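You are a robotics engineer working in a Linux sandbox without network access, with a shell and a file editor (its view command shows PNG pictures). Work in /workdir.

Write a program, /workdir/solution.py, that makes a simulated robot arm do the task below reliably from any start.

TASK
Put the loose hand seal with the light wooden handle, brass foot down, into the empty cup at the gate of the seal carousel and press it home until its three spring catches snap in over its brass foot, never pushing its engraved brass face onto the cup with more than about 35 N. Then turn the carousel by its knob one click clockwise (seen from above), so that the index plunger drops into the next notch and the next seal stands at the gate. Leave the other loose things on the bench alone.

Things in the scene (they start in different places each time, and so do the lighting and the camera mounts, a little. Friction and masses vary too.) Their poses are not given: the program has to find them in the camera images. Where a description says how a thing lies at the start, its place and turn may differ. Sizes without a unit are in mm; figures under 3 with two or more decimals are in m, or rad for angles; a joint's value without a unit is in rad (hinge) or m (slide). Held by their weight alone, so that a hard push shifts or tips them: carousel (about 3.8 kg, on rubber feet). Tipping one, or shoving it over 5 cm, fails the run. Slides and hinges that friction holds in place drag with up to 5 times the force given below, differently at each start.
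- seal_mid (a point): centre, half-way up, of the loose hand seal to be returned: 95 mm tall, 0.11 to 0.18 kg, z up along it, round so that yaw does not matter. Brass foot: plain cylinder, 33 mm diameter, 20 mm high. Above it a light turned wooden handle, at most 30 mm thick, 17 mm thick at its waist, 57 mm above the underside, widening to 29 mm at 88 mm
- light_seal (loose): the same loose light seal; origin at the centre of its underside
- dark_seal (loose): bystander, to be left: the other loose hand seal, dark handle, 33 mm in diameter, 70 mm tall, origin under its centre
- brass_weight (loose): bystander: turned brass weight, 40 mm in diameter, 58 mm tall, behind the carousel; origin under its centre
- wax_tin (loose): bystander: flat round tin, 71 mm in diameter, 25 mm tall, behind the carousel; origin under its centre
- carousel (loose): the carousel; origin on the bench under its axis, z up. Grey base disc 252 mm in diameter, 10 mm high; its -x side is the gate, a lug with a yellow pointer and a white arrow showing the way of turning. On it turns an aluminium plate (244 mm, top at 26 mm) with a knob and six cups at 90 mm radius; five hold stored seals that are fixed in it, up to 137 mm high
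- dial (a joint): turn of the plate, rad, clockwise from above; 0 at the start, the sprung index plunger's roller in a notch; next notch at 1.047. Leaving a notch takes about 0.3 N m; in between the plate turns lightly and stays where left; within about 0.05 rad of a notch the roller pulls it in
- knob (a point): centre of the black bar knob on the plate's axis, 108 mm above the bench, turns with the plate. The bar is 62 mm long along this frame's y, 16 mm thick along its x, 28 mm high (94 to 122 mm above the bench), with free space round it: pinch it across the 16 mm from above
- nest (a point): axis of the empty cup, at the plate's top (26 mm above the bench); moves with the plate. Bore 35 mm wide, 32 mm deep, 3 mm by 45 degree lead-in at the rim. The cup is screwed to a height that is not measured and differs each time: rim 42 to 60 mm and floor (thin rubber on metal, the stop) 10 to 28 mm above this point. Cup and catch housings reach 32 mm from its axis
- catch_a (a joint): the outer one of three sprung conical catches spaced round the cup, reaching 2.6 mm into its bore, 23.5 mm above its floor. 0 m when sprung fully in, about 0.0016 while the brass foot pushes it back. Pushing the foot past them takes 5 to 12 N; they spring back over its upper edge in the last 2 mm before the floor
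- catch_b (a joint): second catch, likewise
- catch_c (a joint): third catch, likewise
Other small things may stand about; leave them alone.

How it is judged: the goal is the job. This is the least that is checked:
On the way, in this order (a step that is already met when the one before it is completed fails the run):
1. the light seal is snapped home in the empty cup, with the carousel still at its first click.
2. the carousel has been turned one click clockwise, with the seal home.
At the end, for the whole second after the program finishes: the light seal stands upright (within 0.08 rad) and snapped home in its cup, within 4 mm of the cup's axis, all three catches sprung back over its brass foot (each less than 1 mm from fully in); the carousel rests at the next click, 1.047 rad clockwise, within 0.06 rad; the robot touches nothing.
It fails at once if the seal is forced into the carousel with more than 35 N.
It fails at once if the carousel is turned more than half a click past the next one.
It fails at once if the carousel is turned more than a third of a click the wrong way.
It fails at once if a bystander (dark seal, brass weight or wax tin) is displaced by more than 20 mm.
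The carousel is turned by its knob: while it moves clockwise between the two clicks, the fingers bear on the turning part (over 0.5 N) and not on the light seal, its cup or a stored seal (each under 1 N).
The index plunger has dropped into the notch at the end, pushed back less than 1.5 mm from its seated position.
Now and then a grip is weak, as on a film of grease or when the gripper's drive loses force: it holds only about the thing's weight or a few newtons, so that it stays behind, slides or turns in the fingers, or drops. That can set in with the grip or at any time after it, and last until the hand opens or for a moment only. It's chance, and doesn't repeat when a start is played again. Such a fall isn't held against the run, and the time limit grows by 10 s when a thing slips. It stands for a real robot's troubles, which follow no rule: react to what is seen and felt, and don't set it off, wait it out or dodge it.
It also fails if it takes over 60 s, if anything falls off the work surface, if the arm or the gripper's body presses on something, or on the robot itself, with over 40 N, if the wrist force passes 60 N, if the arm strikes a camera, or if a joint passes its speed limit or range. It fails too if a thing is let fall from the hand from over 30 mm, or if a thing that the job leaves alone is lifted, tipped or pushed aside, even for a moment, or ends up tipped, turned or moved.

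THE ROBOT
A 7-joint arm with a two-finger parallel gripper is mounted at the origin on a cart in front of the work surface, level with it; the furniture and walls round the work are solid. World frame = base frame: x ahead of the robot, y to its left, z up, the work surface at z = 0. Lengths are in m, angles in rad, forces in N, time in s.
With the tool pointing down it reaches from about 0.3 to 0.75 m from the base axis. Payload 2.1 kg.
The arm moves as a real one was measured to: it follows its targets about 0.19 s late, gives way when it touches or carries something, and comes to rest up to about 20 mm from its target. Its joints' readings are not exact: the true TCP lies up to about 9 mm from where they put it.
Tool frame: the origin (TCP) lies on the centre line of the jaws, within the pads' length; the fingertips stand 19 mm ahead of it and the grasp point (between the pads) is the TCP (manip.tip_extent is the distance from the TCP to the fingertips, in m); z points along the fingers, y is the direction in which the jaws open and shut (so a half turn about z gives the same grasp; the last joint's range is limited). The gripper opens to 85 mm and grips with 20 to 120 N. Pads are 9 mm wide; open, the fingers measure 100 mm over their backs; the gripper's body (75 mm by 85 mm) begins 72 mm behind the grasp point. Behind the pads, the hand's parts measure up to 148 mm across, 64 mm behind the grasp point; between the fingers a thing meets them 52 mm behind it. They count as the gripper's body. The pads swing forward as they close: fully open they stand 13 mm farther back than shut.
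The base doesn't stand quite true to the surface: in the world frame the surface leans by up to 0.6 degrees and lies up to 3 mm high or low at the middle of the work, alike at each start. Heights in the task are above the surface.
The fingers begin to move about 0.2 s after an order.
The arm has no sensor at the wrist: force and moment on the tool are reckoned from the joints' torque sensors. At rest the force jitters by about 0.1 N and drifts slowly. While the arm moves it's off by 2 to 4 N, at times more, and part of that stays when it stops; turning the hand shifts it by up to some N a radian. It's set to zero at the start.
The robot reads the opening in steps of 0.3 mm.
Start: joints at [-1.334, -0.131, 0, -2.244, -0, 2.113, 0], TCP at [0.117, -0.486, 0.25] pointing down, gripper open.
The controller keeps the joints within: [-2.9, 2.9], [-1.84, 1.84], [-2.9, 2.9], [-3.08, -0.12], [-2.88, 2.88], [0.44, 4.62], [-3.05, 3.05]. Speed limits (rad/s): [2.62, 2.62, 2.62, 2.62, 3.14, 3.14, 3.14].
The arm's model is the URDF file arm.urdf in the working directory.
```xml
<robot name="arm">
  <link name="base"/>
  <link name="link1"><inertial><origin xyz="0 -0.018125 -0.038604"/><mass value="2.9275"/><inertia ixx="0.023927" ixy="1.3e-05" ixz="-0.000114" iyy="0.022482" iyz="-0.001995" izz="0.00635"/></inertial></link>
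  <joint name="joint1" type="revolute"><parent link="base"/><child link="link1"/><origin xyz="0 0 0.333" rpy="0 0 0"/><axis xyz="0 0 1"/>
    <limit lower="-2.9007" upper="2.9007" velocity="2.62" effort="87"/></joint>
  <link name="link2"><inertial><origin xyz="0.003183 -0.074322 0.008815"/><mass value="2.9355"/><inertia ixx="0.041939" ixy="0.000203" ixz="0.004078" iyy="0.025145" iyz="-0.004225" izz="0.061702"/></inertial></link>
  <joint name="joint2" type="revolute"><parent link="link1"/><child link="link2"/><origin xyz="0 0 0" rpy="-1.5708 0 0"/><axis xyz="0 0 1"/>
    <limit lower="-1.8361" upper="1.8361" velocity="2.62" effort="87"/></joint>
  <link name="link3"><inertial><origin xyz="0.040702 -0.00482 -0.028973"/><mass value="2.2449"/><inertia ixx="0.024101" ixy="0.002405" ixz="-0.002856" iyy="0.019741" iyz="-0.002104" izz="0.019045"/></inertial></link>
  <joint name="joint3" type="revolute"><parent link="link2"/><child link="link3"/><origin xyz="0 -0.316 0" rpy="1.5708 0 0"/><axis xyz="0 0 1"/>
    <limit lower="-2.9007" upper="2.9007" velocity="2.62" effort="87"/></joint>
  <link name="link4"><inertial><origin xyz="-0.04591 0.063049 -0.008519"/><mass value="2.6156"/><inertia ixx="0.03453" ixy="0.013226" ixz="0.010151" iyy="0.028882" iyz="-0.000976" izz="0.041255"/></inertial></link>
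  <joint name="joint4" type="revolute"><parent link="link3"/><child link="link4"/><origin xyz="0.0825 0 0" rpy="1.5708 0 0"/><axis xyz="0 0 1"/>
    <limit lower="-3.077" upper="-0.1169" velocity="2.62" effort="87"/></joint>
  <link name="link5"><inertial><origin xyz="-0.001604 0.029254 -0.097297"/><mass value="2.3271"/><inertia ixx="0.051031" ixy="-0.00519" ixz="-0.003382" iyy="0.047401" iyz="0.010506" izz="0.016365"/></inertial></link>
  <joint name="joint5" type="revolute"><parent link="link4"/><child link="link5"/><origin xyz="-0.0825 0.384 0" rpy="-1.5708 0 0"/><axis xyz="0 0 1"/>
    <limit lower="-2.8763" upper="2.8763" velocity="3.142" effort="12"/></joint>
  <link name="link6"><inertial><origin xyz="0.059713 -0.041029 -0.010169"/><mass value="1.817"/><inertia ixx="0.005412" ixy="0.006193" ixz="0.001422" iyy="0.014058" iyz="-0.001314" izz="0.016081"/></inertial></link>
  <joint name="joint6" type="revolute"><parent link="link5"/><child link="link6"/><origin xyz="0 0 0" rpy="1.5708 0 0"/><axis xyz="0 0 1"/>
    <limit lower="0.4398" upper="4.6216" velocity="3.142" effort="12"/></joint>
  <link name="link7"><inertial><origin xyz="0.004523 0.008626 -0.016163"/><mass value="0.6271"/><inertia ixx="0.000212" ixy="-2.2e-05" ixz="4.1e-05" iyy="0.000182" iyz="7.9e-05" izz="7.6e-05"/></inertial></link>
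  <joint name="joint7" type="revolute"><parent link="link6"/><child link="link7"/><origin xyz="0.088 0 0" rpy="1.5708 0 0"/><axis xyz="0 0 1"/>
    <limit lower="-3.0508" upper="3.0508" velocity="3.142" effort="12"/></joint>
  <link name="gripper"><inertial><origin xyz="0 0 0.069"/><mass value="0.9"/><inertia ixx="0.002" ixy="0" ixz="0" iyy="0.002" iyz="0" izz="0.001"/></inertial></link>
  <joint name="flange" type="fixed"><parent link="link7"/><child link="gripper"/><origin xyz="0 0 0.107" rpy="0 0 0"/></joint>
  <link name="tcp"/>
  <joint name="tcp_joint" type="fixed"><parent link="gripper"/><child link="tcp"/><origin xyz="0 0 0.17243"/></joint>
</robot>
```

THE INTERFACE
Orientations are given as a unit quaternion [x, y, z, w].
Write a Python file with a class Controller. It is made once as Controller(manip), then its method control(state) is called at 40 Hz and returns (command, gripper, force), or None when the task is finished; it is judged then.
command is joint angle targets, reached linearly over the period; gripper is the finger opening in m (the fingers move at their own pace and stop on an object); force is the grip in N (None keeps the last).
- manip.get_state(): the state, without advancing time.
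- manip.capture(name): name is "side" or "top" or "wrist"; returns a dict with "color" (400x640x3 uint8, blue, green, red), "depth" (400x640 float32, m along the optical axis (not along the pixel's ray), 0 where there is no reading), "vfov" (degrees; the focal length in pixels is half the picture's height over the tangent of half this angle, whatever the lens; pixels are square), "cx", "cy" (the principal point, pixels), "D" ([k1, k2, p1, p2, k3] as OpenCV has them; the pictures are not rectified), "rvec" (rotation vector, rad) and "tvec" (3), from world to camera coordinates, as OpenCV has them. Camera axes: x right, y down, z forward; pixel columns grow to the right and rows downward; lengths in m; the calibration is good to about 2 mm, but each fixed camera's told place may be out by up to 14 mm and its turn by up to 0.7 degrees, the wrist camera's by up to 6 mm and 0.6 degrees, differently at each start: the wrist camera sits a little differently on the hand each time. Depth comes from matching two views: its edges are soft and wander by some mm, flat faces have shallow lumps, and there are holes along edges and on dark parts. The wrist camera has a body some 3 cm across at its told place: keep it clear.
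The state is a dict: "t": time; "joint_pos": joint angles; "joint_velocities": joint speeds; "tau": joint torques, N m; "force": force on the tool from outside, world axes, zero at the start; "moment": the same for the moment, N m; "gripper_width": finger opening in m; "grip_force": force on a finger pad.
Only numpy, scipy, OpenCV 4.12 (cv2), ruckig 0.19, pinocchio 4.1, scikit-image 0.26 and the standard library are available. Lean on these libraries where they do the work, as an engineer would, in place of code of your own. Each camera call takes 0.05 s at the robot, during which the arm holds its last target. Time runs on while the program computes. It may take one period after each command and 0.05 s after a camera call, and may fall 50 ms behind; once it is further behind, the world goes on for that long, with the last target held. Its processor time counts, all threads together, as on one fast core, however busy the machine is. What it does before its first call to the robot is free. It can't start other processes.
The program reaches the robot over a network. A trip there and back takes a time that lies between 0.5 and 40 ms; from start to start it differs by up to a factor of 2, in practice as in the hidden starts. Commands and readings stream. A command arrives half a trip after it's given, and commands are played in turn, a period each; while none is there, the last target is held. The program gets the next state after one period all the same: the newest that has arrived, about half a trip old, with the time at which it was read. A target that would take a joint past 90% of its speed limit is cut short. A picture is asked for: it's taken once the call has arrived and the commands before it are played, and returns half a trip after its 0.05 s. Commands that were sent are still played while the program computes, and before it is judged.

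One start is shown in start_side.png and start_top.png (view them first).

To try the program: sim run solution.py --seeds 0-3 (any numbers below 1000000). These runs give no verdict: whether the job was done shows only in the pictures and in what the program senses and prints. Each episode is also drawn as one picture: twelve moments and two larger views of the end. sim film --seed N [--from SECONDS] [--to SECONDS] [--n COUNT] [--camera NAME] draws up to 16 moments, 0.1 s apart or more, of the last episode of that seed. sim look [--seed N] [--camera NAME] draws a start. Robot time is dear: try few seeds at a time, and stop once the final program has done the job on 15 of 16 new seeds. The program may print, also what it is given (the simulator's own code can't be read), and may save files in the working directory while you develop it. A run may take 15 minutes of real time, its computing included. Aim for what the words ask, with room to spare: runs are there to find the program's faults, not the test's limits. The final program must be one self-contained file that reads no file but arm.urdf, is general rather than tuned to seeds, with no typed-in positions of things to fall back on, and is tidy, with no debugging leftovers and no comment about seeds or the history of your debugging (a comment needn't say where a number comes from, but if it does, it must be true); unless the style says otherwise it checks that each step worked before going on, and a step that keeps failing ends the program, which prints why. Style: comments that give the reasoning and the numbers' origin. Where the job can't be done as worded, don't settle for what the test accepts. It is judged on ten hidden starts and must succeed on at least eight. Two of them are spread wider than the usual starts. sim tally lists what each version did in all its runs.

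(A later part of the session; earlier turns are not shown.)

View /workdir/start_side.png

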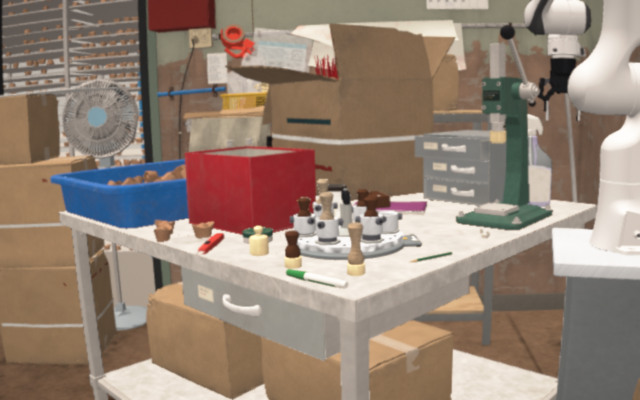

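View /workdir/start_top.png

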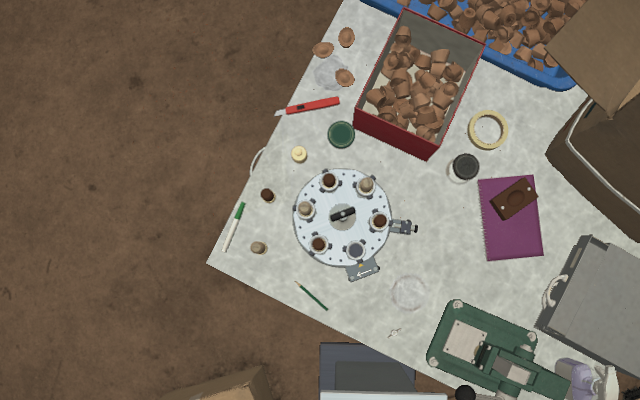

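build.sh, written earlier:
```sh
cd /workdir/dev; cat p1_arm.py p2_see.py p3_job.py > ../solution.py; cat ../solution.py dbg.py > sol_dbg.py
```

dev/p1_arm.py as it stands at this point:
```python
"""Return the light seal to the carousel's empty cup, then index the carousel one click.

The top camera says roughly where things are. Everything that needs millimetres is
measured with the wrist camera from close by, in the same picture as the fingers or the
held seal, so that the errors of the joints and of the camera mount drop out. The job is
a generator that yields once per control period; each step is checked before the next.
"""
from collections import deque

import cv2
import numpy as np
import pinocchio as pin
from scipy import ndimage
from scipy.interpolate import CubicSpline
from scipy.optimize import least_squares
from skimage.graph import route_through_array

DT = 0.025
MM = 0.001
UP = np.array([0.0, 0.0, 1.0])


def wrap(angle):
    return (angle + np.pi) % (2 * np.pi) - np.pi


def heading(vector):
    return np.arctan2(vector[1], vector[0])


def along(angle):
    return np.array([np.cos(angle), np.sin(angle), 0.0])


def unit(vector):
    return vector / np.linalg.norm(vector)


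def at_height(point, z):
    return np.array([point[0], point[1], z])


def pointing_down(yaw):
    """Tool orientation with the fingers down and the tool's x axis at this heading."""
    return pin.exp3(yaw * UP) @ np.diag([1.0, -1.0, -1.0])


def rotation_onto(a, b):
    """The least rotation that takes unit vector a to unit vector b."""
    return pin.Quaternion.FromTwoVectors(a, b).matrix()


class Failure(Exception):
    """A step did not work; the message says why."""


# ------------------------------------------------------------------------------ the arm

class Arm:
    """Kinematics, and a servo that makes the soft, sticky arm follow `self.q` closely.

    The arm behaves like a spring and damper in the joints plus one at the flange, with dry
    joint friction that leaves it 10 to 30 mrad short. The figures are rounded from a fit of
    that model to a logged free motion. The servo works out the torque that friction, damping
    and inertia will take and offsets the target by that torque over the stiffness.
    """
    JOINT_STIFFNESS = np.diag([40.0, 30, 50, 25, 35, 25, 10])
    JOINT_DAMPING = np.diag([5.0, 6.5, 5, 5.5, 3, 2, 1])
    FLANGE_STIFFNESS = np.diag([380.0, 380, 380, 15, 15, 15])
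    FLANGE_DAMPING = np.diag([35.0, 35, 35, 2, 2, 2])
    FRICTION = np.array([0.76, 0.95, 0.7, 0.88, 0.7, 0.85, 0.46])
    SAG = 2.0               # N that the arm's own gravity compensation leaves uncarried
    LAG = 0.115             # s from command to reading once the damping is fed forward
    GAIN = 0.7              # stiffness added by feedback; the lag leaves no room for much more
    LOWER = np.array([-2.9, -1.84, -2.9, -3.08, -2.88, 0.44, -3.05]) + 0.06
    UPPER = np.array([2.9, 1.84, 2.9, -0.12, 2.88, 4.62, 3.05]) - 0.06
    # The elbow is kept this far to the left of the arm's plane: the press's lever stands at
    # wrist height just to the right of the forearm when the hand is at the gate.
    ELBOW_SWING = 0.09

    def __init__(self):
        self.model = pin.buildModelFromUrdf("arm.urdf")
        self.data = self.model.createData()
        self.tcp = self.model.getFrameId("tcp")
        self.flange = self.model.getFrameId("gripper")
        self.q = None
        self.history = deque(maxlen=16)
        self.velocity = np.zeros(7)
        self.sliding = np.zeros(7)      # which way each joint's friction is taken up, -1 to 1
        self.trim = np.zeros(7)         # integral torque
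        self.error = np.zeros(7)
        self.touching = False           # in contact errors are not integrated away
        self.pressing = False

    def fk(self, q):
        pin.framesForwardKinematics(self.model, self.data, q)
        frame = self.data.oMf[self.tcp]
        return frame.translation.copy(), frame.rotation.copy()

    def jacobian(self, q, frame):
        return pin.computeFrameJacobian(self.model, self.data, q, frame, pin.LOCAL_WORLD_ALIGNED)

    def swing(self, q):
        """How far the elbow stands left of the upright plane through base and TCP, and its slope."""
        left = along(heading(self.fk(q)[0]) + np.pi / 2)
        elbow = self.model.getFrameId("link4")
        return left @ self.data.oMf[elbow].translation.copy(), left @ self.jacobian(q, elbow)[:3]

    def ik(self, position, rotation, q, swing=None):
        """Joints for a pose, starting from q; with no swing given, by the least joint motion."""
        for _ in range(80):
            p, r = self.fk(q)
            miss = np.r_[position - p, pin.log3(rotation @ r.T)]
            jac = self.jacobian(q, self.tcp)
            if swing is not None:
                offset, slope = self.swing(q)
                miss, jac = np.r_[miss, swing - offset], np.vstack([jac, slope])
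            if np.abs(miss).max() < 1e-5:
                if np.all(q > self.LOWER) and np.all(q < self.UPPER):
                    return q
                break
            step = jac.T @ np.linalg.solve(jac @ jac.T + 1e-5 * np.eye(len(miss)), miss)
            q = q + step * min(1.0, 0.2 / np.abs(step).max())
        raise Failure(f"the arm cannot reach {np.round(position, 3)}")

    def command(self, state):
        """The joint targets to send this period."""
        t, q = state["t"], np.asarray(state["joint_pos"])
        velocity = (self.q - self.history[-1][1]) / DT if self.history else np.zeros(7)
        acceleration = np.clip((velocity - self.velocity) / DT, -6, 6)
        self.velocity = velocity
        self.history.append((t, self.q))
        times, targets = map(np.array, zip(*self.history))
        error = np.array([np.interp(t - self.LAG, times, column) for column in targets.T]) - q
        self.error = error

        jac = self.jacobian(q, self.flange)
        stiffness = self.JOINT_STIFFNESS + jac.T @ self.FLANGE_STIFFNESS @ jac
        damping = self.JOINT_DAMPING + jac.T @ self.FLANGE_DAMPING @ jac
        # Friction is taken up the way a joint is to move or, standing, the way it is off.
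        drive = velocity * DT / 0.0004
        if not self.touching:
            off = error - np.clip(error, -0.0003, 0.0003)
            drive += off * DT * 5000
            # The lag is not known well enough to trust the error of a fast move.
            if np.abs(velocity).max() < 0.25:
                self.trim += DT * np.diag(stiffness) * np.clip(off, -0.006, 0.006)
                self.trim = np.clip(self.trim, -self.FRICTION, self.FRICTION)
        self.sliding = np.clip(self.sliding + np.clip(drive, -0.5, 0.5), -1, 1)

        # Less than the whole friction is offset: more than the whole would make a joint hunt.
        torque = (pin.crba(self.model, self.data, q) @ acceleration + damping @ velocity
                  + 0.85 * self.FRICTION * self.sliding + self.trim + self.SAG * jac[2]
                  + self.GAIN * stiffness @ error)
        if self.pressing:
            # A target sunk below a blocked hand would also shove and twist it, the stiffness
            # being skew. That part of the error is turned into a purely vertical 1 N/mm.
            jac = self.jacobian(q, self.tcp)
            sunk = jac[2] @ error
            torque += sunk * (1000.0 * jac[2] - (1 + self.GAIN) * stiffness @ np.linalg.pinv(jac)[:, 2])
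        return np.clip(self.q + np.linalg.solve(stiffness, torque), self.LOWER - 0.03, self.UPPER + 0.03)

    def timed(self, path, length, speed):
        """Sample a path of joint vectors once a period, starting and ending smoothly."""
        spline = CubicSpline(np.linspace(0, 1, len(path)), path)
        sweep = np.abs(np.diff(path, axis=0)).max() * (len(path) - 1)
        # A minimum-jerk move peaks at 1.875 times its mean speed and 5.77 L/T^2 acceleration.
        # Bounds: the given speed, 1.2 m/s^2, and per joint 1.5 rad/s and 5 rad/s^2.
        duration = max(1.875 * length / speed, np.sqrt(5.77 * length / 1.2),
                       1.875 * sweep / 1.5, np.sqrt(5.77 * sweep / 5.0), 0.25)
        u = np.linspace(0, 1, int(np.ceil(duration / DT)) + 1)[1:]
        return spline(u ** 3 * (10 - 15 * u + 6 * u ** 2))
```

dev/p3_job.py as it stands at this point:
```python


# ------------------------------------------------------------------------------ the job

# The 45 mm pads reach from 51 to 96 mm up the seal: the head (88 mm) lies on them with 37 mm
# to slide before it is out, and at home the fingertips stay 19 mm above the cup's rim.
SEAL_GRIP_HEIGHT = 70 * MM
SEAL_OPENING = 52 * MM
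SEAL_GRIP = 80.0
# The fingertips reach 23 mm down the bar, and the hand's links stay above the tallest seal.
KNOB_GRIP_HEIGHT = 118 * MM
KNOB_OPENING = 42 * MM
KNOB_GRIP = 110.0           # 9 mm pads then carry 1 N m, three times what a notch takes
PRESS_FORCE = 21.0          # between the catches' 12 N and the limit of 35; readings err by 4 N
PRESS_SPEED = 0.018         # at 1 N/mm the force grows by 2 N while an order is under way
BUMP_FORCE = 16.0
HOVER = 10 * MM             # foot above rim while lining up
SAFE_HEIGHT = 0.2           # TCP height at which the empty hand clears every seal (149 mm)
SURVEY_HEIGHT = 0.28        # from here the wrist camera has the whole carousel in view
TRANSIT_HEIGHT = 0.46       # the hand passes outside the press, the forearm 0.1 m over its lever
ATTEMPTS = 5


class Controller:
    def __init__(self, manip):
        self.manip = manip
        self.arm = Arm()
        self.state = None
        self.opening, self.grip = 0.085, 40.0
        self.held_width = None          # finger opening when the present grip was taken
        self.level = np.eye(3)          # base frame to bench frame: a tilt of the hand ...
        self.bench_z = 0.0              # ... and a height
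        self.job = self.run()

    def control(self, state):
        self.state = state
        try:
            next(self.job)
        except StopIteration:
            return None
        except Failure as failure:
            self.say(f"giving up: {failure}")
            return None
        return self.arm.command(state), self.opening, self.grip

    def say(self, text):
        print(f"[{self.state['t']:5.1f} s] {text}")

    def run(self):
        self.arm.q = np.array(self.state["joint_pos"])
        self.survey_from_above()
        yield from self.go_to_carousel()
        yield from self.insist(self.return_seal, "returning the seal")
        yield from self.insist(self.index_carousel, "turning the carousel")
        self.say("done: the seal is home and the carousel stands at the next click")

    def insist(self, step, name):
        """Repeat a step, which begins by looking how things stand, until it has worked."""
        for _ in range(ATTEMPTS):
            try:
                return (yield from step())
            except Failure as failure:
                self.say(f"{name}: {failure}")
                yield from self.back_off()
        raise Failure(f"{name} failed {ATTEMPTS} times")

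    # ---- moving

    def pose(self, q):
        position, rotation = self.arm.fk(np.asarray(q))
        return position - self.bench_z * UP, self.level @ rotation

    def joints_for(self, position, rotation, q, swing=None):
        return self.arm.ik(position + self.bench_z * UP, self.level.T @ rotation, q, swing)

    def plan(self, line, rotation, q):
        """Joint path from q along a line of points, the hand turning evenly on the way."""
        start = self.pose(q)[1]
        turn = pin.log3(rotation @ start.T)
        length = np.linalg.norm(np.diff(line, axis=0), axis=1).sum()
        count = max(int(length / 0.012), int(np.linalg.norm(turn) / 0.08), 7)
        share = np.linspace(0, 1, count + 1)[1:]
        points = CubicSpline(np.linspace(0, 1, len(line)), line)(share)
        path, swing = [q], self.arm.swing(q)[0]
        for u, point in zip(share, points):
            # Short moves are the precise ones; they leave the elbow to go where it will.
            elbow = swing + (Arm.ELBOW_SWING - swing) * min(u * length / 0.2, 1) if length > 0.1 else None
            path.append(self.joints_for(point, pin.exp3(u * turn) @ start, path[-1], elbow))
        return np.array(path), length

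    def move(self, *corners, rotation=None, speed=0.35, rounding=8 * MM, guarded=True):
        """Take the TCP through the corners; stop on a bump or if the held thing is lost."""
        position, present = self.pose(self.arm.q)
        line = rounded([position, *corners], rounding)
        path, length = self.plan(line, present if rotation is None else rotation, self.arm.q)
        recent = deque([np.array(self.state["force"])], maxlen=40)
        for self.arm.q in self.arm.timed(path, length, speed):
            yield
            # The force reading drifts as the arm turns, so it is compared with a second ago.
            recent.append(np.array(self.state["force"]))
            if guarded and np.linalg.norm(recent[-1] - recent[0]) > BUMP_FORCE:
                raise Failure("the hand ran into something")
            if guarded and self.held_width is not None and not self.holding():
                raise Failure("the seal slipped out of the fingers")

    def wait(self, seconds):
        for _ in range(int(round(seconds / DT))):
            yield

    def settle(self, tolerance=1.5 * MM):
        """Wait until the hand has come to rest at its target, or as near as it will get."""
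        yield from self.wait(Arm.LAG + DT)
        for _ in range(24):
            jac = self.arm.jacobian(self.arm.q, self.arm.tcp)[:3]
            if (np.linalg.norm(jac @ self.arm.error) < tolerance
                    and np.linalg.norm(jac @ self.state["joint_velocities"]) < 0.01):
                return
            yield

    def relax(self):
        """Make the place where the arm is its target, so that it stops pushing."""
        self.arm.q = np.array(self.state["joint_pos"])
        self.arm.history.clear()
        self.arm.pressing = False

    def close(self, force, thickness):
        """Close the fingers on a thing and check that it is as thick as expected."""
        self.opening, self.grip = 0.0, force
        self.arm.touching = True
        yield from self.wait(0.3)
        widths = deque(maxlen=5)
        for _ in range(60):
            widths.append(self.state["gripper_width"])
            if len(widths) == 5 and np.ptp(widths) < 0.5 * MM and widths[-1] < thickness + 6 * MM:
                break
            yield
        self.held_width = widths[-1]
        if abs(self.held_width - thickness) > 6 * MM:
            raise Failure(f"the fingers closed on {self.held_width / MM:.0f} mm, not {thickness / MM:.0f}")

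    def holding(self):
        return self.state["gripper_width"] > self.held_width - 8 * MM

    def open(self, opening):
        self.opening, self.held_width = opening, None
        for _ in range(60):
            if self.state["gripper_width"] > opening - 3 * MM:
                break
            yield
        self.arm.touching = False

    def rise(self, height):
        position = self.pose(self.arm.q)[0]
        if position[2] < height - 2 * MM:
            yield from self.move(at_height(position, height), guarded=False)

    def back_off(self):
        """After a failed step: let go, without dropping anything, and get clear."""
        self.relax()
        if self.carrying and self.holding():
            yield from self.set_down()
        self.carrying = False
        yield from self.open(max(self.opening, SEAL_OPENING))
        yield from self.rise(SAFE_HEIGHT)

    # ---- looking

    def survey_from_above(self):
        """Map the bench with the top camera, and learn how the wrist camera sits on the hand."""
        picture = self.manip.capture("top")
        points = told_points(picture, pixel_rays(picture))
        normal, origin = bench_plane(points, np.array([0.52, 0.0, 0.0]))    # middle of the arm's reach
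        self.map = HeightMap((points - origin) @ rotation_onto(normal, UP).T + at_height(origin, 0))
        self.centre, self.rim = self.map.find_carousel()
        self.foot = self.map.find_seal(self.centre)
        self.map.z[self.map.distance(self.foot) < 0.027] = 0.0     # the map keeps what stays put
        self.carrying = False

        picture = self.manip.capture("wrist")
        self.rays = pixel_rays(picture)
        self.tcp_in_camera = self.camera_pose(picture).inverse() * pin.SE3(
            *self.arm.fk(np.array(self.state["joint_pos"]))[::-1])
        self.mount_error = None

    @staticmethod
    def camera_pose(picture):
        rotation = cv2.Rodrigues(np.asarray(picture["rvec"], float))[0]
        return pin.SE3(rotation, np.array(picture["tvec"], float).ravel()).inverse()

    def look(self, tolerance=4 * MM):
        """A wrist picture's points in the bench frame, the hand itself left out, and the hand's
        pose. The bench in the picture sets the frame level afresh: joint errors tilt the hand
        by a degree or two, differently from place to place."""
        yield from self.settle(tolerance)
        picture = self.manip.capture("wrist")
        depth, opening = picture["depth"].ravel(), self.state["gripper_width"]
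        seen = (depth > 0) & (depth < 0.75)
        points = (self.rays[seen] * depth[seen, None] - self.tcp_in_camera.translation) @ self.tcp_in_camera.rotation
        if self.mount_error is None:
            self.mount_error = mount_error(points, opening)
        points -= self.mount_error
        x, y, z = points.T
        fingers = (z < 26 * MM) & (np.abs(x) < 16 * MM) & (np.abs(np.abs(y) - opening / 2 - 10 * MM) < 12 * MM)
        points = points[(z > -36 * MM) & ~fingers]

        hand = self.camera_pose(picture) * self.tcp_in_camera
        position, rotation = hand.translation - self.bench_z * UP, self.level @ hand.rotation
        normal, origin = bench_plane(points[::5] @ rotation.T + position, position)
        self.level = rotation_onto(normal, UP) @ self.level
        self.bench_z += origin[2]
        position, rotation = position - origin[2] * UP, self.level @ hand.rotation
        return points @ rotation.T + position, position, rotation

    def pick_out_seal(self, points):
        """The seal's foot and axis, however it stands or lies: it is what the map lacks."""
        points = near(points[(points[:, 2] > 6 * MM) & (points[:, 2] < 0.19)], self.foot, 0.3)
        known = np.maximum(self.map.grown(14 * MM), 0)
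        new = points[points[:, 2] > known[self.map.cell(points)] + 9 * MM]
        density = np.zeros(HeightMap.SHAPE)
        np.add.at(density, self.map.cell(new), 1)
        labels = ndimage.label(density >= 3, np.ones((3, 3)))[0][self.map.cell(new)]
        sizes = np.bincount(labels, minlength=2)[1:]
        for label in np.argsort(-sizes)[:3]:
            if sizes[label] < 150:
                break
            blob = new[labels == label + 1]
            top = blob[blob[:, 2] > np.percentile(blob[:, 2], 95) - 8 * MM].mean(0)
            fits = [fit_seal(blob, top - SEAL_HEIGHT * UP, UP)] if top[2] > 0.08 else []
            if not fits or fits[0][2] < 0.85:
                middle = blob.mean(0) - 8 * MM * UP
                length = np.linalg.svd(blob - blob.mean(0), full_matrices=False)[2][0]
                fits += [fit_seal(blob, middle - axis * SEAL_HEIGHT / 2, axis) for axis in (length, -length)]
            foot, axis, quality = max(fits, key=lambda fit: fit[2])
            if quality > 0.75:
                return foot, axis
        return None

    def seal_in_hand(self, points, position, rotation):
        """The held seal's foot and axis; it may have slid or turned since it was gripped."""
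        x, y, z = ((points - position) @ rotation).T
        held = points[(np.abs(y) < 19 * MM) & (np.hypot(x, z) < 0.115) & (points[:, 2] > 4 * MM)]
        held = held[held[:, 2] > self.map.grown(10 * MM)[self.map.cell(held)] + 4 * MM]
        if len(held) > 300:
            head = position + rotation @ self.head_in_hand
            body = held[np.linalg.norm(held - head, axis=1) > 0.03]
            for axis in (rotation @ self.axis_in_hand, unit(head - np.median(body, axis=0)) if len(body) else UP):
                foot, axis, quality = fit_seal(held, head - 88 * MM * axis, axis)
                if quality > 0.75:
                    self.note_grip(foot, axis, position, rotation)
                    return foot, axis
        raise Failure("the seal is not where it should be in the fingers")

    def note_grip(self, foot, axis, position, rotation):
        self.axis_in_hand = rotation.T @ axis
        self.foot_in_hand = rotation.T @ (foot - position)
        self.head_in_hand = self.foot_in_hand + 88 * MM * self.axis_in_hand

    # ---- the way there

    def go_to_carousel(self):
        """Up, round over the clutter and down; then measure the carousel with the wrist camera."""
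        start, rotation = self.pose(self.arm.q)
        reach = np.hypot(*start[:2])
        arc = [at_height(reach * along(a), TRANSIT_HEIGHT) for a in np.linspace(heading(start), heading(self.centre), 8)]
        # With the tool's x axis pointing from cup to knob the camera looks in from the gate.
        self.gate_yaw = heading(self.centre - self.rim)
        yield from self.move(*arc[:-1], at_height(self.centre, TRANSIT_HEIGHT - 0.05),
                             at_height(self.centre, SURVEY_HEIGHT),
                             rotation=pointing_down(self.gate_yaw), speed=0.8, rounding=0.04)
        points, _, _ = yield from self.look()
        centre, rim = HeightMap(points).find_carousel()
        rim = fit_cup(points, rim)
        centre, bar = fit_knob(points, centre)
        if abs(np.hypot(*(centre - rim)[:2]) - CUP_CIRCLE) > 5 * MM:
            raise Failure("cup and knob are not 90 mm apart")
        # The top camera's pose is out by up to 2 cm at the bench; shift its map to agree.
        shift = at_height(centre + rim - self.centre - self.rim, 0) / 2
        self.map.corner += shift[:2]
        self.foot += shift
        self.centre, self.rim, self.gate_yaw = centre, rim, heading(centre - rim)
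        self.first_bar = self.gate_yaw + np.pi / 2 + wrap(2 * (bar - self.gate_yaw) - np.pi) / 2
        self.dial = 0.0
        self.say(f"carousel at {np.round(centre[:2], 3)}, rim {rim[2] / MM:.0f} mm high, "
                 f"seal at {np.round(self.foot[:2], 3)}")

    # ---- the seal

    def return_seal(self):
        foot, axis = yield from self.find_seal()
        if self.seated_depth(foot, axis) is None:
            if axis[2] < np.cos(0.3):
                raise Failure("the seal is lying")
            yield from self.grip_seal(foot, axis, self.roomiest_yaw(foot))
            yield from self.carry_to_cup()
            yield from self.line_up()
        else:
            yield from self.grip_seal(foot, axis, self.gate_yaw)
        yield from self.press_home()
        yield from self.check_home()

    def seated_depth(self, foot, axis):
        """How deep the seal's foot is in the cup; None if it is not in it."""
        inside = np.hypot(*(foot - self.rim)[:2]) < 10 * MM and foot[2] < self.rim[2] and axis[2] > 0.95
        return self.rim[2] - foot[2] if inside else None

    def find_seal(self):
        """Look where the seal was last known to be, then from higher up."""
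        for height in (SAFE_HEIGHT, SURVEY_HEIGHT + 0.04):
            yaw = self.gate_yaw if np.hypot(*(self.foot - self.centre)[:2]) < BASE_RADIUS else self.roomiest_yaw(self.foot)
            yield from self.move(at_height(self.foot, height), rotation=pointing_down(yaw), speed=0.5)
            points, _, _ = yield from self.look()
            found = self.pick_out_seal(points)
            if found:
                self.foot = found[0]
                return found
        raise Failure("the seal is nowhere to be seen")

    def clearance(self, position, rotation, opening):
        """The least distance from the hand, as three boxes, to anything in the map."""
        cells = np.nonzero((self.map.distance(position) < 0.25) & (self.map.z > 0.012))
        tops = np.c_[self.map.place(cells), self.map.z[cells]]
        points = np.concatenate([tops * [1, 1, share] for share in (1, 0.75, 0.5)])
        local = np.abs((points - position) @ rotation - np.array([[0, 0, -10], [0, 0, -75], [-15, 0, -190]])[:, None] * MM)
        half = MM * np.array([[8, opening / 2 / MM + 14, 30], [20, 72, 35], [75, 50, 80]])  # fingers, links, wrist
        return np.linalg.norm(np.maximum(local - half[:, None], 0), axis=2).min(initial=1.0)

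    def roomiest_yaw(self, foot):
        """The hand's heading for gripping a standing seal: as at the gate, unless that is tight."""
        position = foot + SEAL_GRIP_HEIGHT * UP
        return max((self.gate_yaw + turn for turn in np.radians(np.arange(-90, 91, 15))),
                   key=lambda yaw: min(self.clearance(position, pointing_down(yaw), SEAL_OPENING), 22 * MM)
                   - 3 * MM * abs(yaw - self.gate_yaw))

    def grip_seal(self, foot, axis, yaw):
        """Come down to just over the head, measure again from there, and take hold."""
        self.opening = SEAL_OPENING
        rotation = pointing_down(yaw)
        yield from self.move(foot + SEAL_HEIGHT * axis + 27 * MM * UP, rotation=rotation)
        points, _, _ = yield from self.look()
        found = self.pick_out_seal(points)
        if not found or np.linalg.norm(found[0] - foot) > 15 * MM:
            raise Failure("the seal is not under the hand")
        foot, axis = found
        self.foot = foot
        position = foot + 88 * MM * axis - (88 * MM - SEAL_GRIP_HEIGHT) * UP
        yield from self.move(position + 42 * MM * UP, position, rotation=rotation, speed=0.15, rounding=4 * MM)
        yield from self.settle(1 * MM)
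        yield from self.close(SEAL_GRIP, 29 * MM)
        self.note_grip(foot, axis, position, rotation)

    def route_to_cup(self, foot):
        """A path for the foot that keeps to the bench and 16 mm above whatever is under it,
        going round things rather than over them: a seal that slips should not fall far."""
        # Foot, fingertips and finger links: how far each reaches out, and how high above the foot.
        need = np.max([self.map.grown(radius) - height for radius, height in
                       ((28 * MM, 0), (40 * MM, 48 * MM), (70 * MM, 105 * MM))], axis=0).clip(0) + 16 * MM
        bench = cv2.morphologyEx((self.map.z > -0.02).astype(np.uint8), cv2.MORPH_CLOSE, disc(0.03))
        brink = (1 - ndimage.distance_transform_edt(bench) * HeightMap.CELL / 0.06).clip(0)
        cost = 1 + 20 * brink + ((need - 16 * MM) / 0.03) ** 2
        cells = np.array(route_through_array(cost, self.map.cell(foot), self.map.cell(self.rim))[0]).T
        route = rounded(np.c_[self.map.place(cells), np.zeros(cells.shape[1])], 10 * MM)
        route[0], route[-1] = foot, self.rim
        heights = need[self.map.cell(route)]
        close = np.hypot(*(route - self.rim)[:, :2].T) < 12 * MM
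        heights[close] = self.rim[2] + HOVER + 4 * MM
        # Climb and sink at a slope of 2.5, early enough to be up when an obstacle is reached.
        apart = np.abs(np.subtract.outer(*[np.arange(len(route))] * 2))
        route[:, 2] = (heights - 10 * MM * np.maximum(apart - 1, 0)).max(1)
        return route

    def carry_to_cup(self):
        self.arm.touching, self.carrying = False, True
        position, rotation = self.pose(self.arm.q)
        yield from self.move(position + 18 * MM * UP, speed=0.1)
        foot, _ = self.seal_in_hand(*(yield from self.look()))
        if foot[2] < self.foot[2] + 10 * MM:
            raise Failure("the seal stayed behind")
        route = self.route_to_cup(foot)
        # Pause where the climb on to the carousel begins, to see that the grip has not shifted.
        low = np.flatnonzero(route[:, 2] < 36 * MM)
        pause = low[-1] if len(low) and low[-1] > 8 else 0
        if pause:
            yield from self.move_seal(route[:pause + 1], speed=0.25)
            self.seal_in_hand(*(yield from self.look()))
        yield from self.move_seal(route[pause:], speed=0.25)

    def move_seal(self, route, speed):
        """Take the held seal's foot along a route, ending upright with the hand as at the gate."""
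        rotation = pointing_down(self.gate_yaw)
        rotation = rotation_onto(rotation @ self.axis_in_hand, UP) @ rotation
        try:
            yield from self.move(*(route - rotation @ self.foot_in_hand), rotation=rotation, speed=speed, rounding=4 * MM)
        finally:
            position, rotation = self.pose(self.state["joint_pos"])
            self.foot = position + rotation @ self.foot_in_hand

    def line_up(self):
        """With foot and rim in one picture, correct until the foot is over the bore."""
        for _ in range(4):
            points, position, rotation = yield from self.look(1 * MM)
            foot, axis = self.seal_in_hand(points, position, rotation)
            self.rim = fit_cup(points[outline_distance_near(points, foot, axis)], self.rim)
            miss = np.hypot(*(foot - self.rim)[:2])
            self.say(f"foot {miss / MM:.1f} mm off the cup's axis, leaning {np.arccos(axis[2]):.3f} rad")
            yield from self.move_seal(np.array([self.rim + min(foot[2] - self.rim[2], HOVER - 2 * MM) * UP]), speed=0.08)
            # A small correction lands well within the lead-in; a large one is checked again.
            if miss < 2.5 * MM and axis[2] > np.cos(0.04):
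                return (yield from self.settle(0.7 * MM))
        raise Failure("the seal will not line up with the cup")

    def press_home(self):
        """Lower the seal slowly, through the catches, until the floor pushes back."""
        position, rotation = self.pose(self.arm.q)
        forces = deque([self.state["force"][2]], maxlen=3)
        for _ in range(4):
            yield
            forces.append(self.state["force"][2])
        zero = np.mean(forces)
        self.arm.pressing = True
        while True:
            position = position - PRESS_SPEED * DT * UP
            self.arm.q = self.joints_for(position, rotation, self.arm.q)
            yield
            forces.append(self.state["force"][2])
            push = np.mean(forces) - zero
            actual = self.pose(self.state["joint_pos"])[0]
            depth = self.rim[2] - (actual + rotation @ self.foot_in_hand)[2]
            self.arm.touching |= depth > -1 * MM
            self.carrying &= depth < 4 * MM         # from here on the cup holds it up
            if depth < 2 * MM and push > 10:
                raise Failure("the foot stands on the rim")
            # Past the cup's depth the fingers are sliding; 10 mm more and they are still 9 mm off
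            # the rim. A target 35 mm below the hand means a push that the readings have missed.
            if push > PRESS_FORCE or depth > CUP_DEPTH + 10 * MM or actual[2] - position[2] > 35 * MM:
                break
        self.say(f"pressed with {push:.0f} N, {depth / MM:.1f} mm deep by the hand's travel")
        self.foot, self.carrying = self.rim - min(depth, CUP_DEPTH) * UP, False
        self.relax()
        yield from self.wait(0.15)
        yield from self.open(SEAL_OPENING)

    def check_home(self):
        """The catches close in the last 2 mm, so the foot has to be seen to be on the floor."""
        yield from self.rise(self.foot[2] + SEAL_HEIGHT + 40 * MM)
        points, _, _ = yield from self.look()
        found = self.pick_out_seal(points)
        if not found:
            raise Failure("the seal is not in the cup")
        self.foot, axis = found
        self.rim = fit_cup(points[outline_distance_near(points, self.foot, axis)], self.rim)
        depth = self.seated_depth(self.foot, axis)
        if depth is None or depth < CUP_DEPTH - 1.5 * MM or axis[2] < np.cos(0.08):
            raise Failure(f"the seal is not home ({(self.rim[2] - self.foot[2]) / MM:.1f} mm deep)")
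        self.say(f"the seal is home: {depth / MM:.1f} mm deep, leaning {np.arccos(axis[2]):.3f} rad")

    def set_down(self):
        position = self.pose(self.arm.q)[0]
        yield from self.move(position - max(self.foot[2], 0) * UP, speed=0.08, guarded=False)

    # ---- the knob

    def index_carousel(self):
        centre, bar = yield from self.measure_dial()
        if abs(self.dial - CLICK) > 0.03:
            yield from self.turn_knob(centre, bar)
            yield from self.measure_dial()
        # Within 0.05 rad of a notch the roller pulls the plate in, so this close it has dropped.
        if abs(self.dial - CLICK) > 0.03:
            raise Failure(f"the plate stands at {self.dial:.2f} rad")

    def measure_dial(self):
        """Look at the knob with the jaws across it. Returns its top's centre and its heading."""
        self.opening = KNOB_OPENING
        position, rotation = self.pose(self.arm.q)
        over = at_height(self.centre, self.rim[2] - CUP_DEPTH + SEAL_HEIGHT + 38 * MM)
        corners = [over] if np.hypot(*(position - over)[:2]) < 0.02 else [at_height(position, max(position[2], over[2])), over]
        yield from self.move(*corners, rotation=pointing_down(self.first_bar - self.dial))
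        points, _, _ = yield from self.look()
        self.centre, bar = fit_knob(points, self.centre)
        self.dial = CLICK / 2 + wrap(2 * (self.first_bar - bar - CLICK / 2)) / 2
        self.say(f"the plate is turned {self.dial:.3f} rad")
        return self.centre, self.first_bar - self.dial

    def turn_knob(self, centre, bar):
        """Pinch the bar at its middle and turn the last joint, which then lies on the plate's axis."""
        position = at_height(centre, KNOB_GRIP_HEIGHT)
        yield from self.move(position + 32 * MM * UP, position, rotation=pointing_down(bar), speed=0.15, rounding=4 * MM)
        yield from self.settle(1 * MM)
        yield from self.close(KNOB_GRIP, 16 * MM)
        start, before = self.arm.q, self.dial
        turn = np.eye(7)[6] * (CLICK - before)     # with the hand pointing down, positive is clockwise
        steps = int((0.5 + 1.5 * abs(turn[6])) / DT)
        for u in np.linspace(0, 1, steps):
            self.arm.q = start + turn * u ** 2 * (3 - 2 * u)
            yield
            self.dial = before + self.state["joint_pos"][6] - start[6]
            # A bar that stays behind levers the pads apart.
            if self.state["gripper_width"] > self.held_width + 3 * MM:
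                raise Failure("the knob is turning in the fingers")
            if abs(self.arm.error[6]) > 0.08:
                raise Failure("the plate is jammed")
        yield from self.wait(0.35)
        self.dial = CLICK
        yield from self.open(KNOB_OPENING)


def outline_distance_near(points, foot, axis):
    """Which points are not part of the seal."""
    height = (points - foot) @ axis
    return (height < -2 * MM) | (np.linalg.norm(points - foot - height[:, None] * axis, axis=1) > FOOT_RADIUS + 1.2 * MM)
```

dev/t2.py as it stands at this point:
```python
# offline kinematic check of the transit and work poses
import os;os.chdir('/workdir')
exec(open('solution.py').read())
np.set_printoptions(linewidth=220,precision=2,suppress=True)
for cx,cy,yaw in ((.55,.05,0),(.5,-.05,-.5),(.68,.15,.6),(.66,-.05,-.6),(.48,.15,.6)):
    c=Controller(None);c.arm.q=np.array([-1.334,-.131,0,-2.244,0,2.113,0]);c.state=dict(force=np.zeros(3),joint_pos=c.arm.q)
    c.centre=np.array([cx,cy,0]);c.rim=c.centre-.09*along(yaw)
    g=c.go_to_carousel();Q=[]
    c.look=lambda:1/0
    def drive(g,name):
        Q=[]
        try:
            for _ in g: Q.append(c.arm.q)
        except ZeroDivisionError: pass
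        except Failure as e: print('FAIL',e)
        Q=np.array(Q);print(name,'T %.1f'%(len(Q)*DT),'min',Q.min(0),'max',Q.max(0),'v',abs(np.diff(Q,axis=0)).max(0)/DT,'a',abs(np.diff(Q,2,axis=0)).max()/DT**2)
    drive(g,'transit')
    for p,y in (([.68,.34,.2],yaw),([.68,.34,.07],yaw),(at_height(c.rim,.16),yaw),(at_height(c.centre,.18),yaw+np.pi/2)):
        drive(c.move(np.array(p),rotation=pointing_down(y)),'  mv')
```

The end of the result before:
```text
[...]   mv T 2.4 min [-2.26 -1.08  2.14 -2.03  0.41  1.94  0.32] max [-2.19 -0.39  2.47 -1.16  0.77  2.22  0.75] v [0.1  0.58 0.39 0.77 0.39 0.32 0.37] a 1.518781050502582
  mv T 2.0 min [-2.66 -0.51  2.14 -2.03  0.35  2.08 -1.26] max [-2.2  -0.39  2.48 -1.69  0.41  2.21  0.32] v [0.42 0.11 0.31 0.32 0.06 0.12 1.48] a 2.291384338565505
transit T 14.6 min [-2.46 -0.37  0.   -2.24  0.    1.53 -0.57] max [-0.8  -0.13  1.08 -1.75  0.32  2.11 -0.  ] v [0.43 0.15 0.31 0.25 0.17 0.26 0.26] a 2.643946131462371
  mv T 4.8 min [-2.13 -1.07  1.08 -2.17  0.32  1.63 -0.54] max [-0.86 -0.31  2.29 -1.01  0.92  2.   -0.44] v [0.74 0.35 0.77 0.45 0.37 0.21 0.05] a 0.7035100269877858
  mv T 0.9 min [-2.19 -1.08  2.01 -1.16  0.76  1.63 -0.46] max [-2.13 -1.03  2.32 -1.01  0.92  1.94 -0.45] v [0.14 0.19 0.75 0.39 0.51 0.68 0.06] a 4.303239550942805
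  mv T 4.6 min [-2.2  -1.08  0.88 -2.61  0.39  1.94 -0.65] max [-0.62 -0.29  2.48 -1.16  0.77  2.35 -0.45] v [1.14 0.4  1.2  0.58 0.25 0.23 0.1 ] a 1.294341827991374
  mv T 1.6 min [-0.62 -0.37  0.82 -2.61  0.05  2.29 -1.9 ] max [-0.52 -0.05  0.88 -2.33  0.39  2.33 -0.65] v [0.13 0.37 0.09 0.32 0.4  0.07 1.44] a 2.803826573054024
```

```bash
cd /workdir/dev; python - <<'E'
import re
s=open('p1_arm.py').read()
a=s.index("    # The elbow is kept this far");b=s.index("    def __init__")
s=s[:a]+"\n"+s[b:]
a=s.index("    def swing(self");b=s.index("    def command(")
s=s[:a]+'''    def ik(self, position, rotation, q):
        """Joints for a pose, starting from q. The third joint, the spare one, stays as it is."""
        for _ in range(80):
            p, r = self.fk(q)
            miss = np.r_[position - p, pin.log3(rotation @ r.T)]
            if np.abs(miss).max() < 1e-5:
                if np.all(q > self.LOWER) and np.all(q < self.UPPER):
                    return q
                break
            jac = self.jacobian(q, self.tcp) * (np.arange(7) != 2)
            step = jac.T @ np.linalg.solve(jac @ jac.T + 1e-5 * np.eye(6), miss)
            q = q + step * 0.2 / max(np.abs(step).max(), 0.2)
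        raise Failure(f"the arm cannot reach {np.round(position, 3)}")

'''+s[b:]
a=s.index("    def timed(")
s=s[:a]+'''    @staticmethod
    def timed(path, length, speed):
        """Sample an evenly spaced joint path once a period, starting and ending smoothly."""
        # Each stretch takes what the TCP's speed, 1.5 rad/s at a joint or 4 rad/s^2 in a bend allow.
        bend = np.abs(np.diff(path, 2, axis=0)).max(1)
        times = np.maximum(np.abs(np.diff(path, axis=0)).max(1) / 1.5, np.sqrt(np.r_[bend, bend[-1]] / 4))
        times = np.maximum(times, length / len(times) / speed)
        times = ndimage.gaussian_filter1d(ndimage.maximum_filter1d(times, 5), 2.0, mode="nearest")
        clock = np.r_[0, np.cumsum(times)]
        # Ruckig runs that clock up to full rate and down again, in about 0.45 s each.
        request, profile = ruckig.InputParameter(1), ruckig.Trajectory(1)
        request.current_position, request.target_position = [0.0], [clock[-1]]
        request.max_velocity, request.max_acceleration, request.max_jerk = [1.0], [3.2], [22.0]
        ruckig.Ruckig(1).calculate(request, profile)
        ticks = np.linspace(0, profile.duration, int(profile.duration / DT) + 2)[1:]
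        return CubicSpline(clock, path)([profile.at_time(tick)[0][0] for tick in ticks])
'''
s=s.replace("import pinocchio as pin\n","import pinocchio as pin\nimport ruckig\n")
open('p1_arm.py','w').write(s)
s=open('p3_job.py').read()
s=s.replace("rotation, q, swing=None)","rotation, q)").replace("rotation, q, swing)","rotation, q)")
a=s.index("        path, swing = [q]");b=s.index("    def move(")
s=s[:a]+'''        # Short moves are the precise ones; they leave the elbow alone.
        swing = self.elbow_for(line[-1]) - q[2] if length > 0.06 else 0.0
        path = [q]
        for u, point in zip(share, points):
            guess = path[-1] + np.eye(7)[2] * swing / count
            path.append(self.joints_for(point, pin.exp3(u * turn) @ start, guess))
        return np.array(path), length

    def elbow_for(self, position):
        """The third joint's angle for working at a place. Close to the base the wrist, 88 mm
        inboard of the TCP, can come up against the press's lever on its right. The upper arm
        leans back there, so that turning this joint takes elbow and wrist to the left."""
        wrist = position - 0.088 * along(heading(position))
        crowded = self.map.z[self.map.distance(wrist) < 0.125].max() > 0.38
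        return 0.8 if crowded and np.hypot(*position[:2]) < 0.46 else 0.0

'''+s[b:]
s=s.replace("speed=0.8, rounding=0.04","speed=0.6, rounding=0.05")
open('p3_job.py','w').write(s)
s=open('t2.py').read()
s=s.replace("    g=c.go","    c.map=HeightMap(np.array([[.255+i*.002,-.085+j*.002,.47] for i in range(-8,8) for j in range(-8,8)]))\n    g=c.go").replace("Q=np.array(Q);","Q=np.array(Q);P=np.array([c.arm.fk(q)[0] for q in Q]);\n        if name=='transit' and cx==.55: print(P[::8])\n        ")
open('t2.py','w').write(s)
E
sh build.sh; python t2.py
```

```text
[[ 0.12 -0.49  0.25]
 [ 0.12 -0.49  0.27]
 [ 0.12 -0.49  0.36]
 [ 0.14 -0.48  0.44]
 [ 0.2  -0.45  0.46]
 [ 0.31 -0.39  0.46]
 [ 0.4  -0.3   0.46]
 [ 0.46 -0.19  0.46]
 [ 0.5  -0.07  0.45]
 [ 0.53  0.02  0.42]
 [ 0.55  0.05  0.35]
 [ 0.55  0.05  0.29]]
transit T 2.4 min [-1.33 -0.2   0.   -2.24 -0.    1.58 -0.22] max [ 0.09 -0.    0.   -1.75 -0.    2.11  0.23] v [1.26 0.47 0.   1.3  0.   1.39 0.67] a 5.0578551564179
  mv T 1.5 min [ 0.09 -0.    0.   -2.01 -0.    1.84  0.09] max [ 0.46  0.78  0.   -1.06 -0.    2.03  0.46] v [0.46 0.89 0.   1.22 0.   0.37 0.46] a 4.5649647645142
  mv T 0.9 min [ 0.46  0.78  0.   -1.2  -0.    1.84  0.46] max [ 0.46  0.89  0.   -1.06 -0.    2.09  0.46] v [0.   0.31 0.   0.38 0.   0.59 0.  ] a 2.4266751062647525
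  mv T 1.6 min [ 0.11 -0.11  0.   -2.48 -0.    2.09  0.11] max [ 0.46  0.89  0.   -1.2  -0.    2.38  0.46] v [0.43 0.92 0.   1.32 0.   0.45 0.43] a 4.667009350511008
  mv T 1.5 min [ 0.09 -0.11  0.   -2.48 -0.    2.26 -1.48] max [ 0.11  0.1   0.   -2.15 -0.    2.37  0.11] v [0.02 0.2  0.   0.32 0.   0.11 1.49] a 4.751298947827886
transit T 2.2 min [-1.33 -0.2   0.   -2.24 -0.    1.58 -0.14] max [-0.1  -0.13  0.   -1.76 -0.    2.11  0.48] v [1.26 0.26 0.   1.29 0.   1.38 0.72] a 5.030443687405039
  mv T 1.8 min [-0.1  -0.15  0.   -2.19 -0.    1.84  0.4 ] max [ 0.46  0.78  0.   -1.06 -0.    2.07  0.96] v [0.57 0.87 0.   1.24 0.   0.4  0.57] a 4.59424092630769
  mv T 0.9 min [ 0.46  0.78  0.   -1.2  -0.    1.84  0.96] max [ 0.46  0.89  0.   -1.06 -0.    2.09  0.96] v [0.   0.31 0.   0.38 0.   0.59 0.  ] a 2.426663165885756
  mv T 1.8 min [-0.8  -0.32  0.   -2.6  -0.17  2.09  0.24] max [ 0.46  0.89  0.8  -1.2   0.32  2.41  0.98] v [1.11 1.02 0.63 1.32 1.02 0.45 1.29] a 4.68882710172771
  mv T 1.5 min [-0.8  -0.32  0.   -2.6  -0.    2.29 -1.17] max [-0.1  -0.03  0.8  -2.33  0.32  2.35  0.24] v [0.74 0.4  0.87 0.28 0.57 0.09 1.45] a 4.658485519125576
transit T 3.1 min [-1.33 -0.2   0.   -2.24 -0.    1.54 -0.38] max [ 0.22  0.47  0.   -1.11 -0.    2.11 -0.  ] v [1.26 1.22 0.   1.36 0.   1.38 0.84] a 5.035601655379195
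  mv T 1.1 min [ 0.22  0.47  0.   -1.36 -0.    1.83 -0.38] max [ 0.46  0.78  0.   -1.06 -0.    1.86 -0.14] v [0.43 0.59 0.   0.66 0.   0.11 0.43] a 3.0454944550982073
  mv T 0.9 min [ 0.46  0.78  0.   -1.2  -0.    1.84 -0.14] max [ 0.46  0.89  0.   -1.06 -0.    2.09 -0.14] v [0.   0.31 0.   0.38 0.   0.59 0.  ] a 2.4267595956715122
  mv T 1.2 min [ 0.16  0.3   0.   -1.93 -0.    2.09 -0.44] max [ 0.46  0.89  0.   -1.2  -0.    2.24 -0.14] v [0.43 0.85 0.   1.16 0.   0.33 0.43] a 4.533600806228576
  mv T 1.5 min [ 0.16  0.3   0.   -1.93 -0.    2.05 -1.95] max [ 0.22  0.53  0.   -1.53 -0.    2.23 -0.44] v [0.06 0.24 0.   0.43 0.   0.19 1.49] a 4.7636652668458614
transit T 2.7 min [-1.33 -0.2   0.   -2.24 -0.    1.58 -0.11] max [-0.08  0.34  0.   -1.34 -0.    2.11  0.61] v [1.28 1.2  0.   1.3  0.   1.39 0.84] a 5.064369102844068
  mv T 1.6 min [-0.08  0.34  0.   -1.57 -0.    1.84  0.52] max [ 0.46  0.78  0.   -1.06 -0.    1.95  1.06] v [0.51 0.64 0.   0.89 0.   0.26 0.51] a 4.073485386481933
  mv T 0.9 min [ 0.46  0.78  0.   -1.2  -0.    1.84  1.06] max [ 0.46  0.89  0.   -1.06 -0.    2.09  1.06] v [0.   0.31 0.   0.38 0.   0.59 0.  ] a 2.4267450474951597
  mv T 1.5 min [ 0.    0.22  0.   -2.05 -0.    2.09  0.6 ] max [ 0.46  0.89  0.   -1.2  -0.    2.28  1.06] v [0.51 0.8  0.   1.17 0.   0.38 0.51] a 4.54433825618814
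  mv T 1.6 min [-0.08  0.22  0.   -2.05 -0.    2.12 -1.05] max [ 0.    0.42  0.   -1.7  -0.    2.27  0.6 ] v [0.07 0.18 0.   0.33 0.   0.15 1.48] a 4.6944701247236145
transit T 2.5 min [-1.33 -0.2   0.   -2.24 -0.    1.58 -0.32] max [ 0.3  -0.13  0.   -1.76 -0.    2.11 -0.  ] v [1.26 0.26 0.   1.29 0.   1.39 0.9 ] a 5.057174182421419
  mv T 1.4 min [ 0.3  -0.15  0.   -2.18 -0.    1.84 -0.3 ] max [ 0.46  0.78  0.   -1.06 -0.    2.05 -0.14] v [0.23 1.03 0.   1.29 0.   0.38 0.23] a 4.660433737208435
  mv T 0.9 min [ 0.46  0.78  0.   -1.2  -0.    1.84 -0.14] max [ 0.46  0.89  0.   -1.06 -0.    2.09 -0.14] v [0.   0.31 0.   0.38 0.   0.59 0.  ] a 2.4265829886637387
  mv T 1.7 min [ 0.24 -0.24  0.   -2.62 -0.    2.09 -0.36] max [ 0.46  0.89  0.   -1.2  -0.    2.41 -0.14] v [0.28 0.98 0.   1.34 0.   0.45 0.28] a 4.58720496402698
  mv T 1.5 min [ 0.24 -0.24  0.   -2.62 -0.    2.29 -1.87] max [ 0.3  -0.03  0.   -2.33 -0.    2.38 -0.36] v [0.07 0.21 0.   0.3  0.   0.09 1.49] a 4.7314122422879015
```

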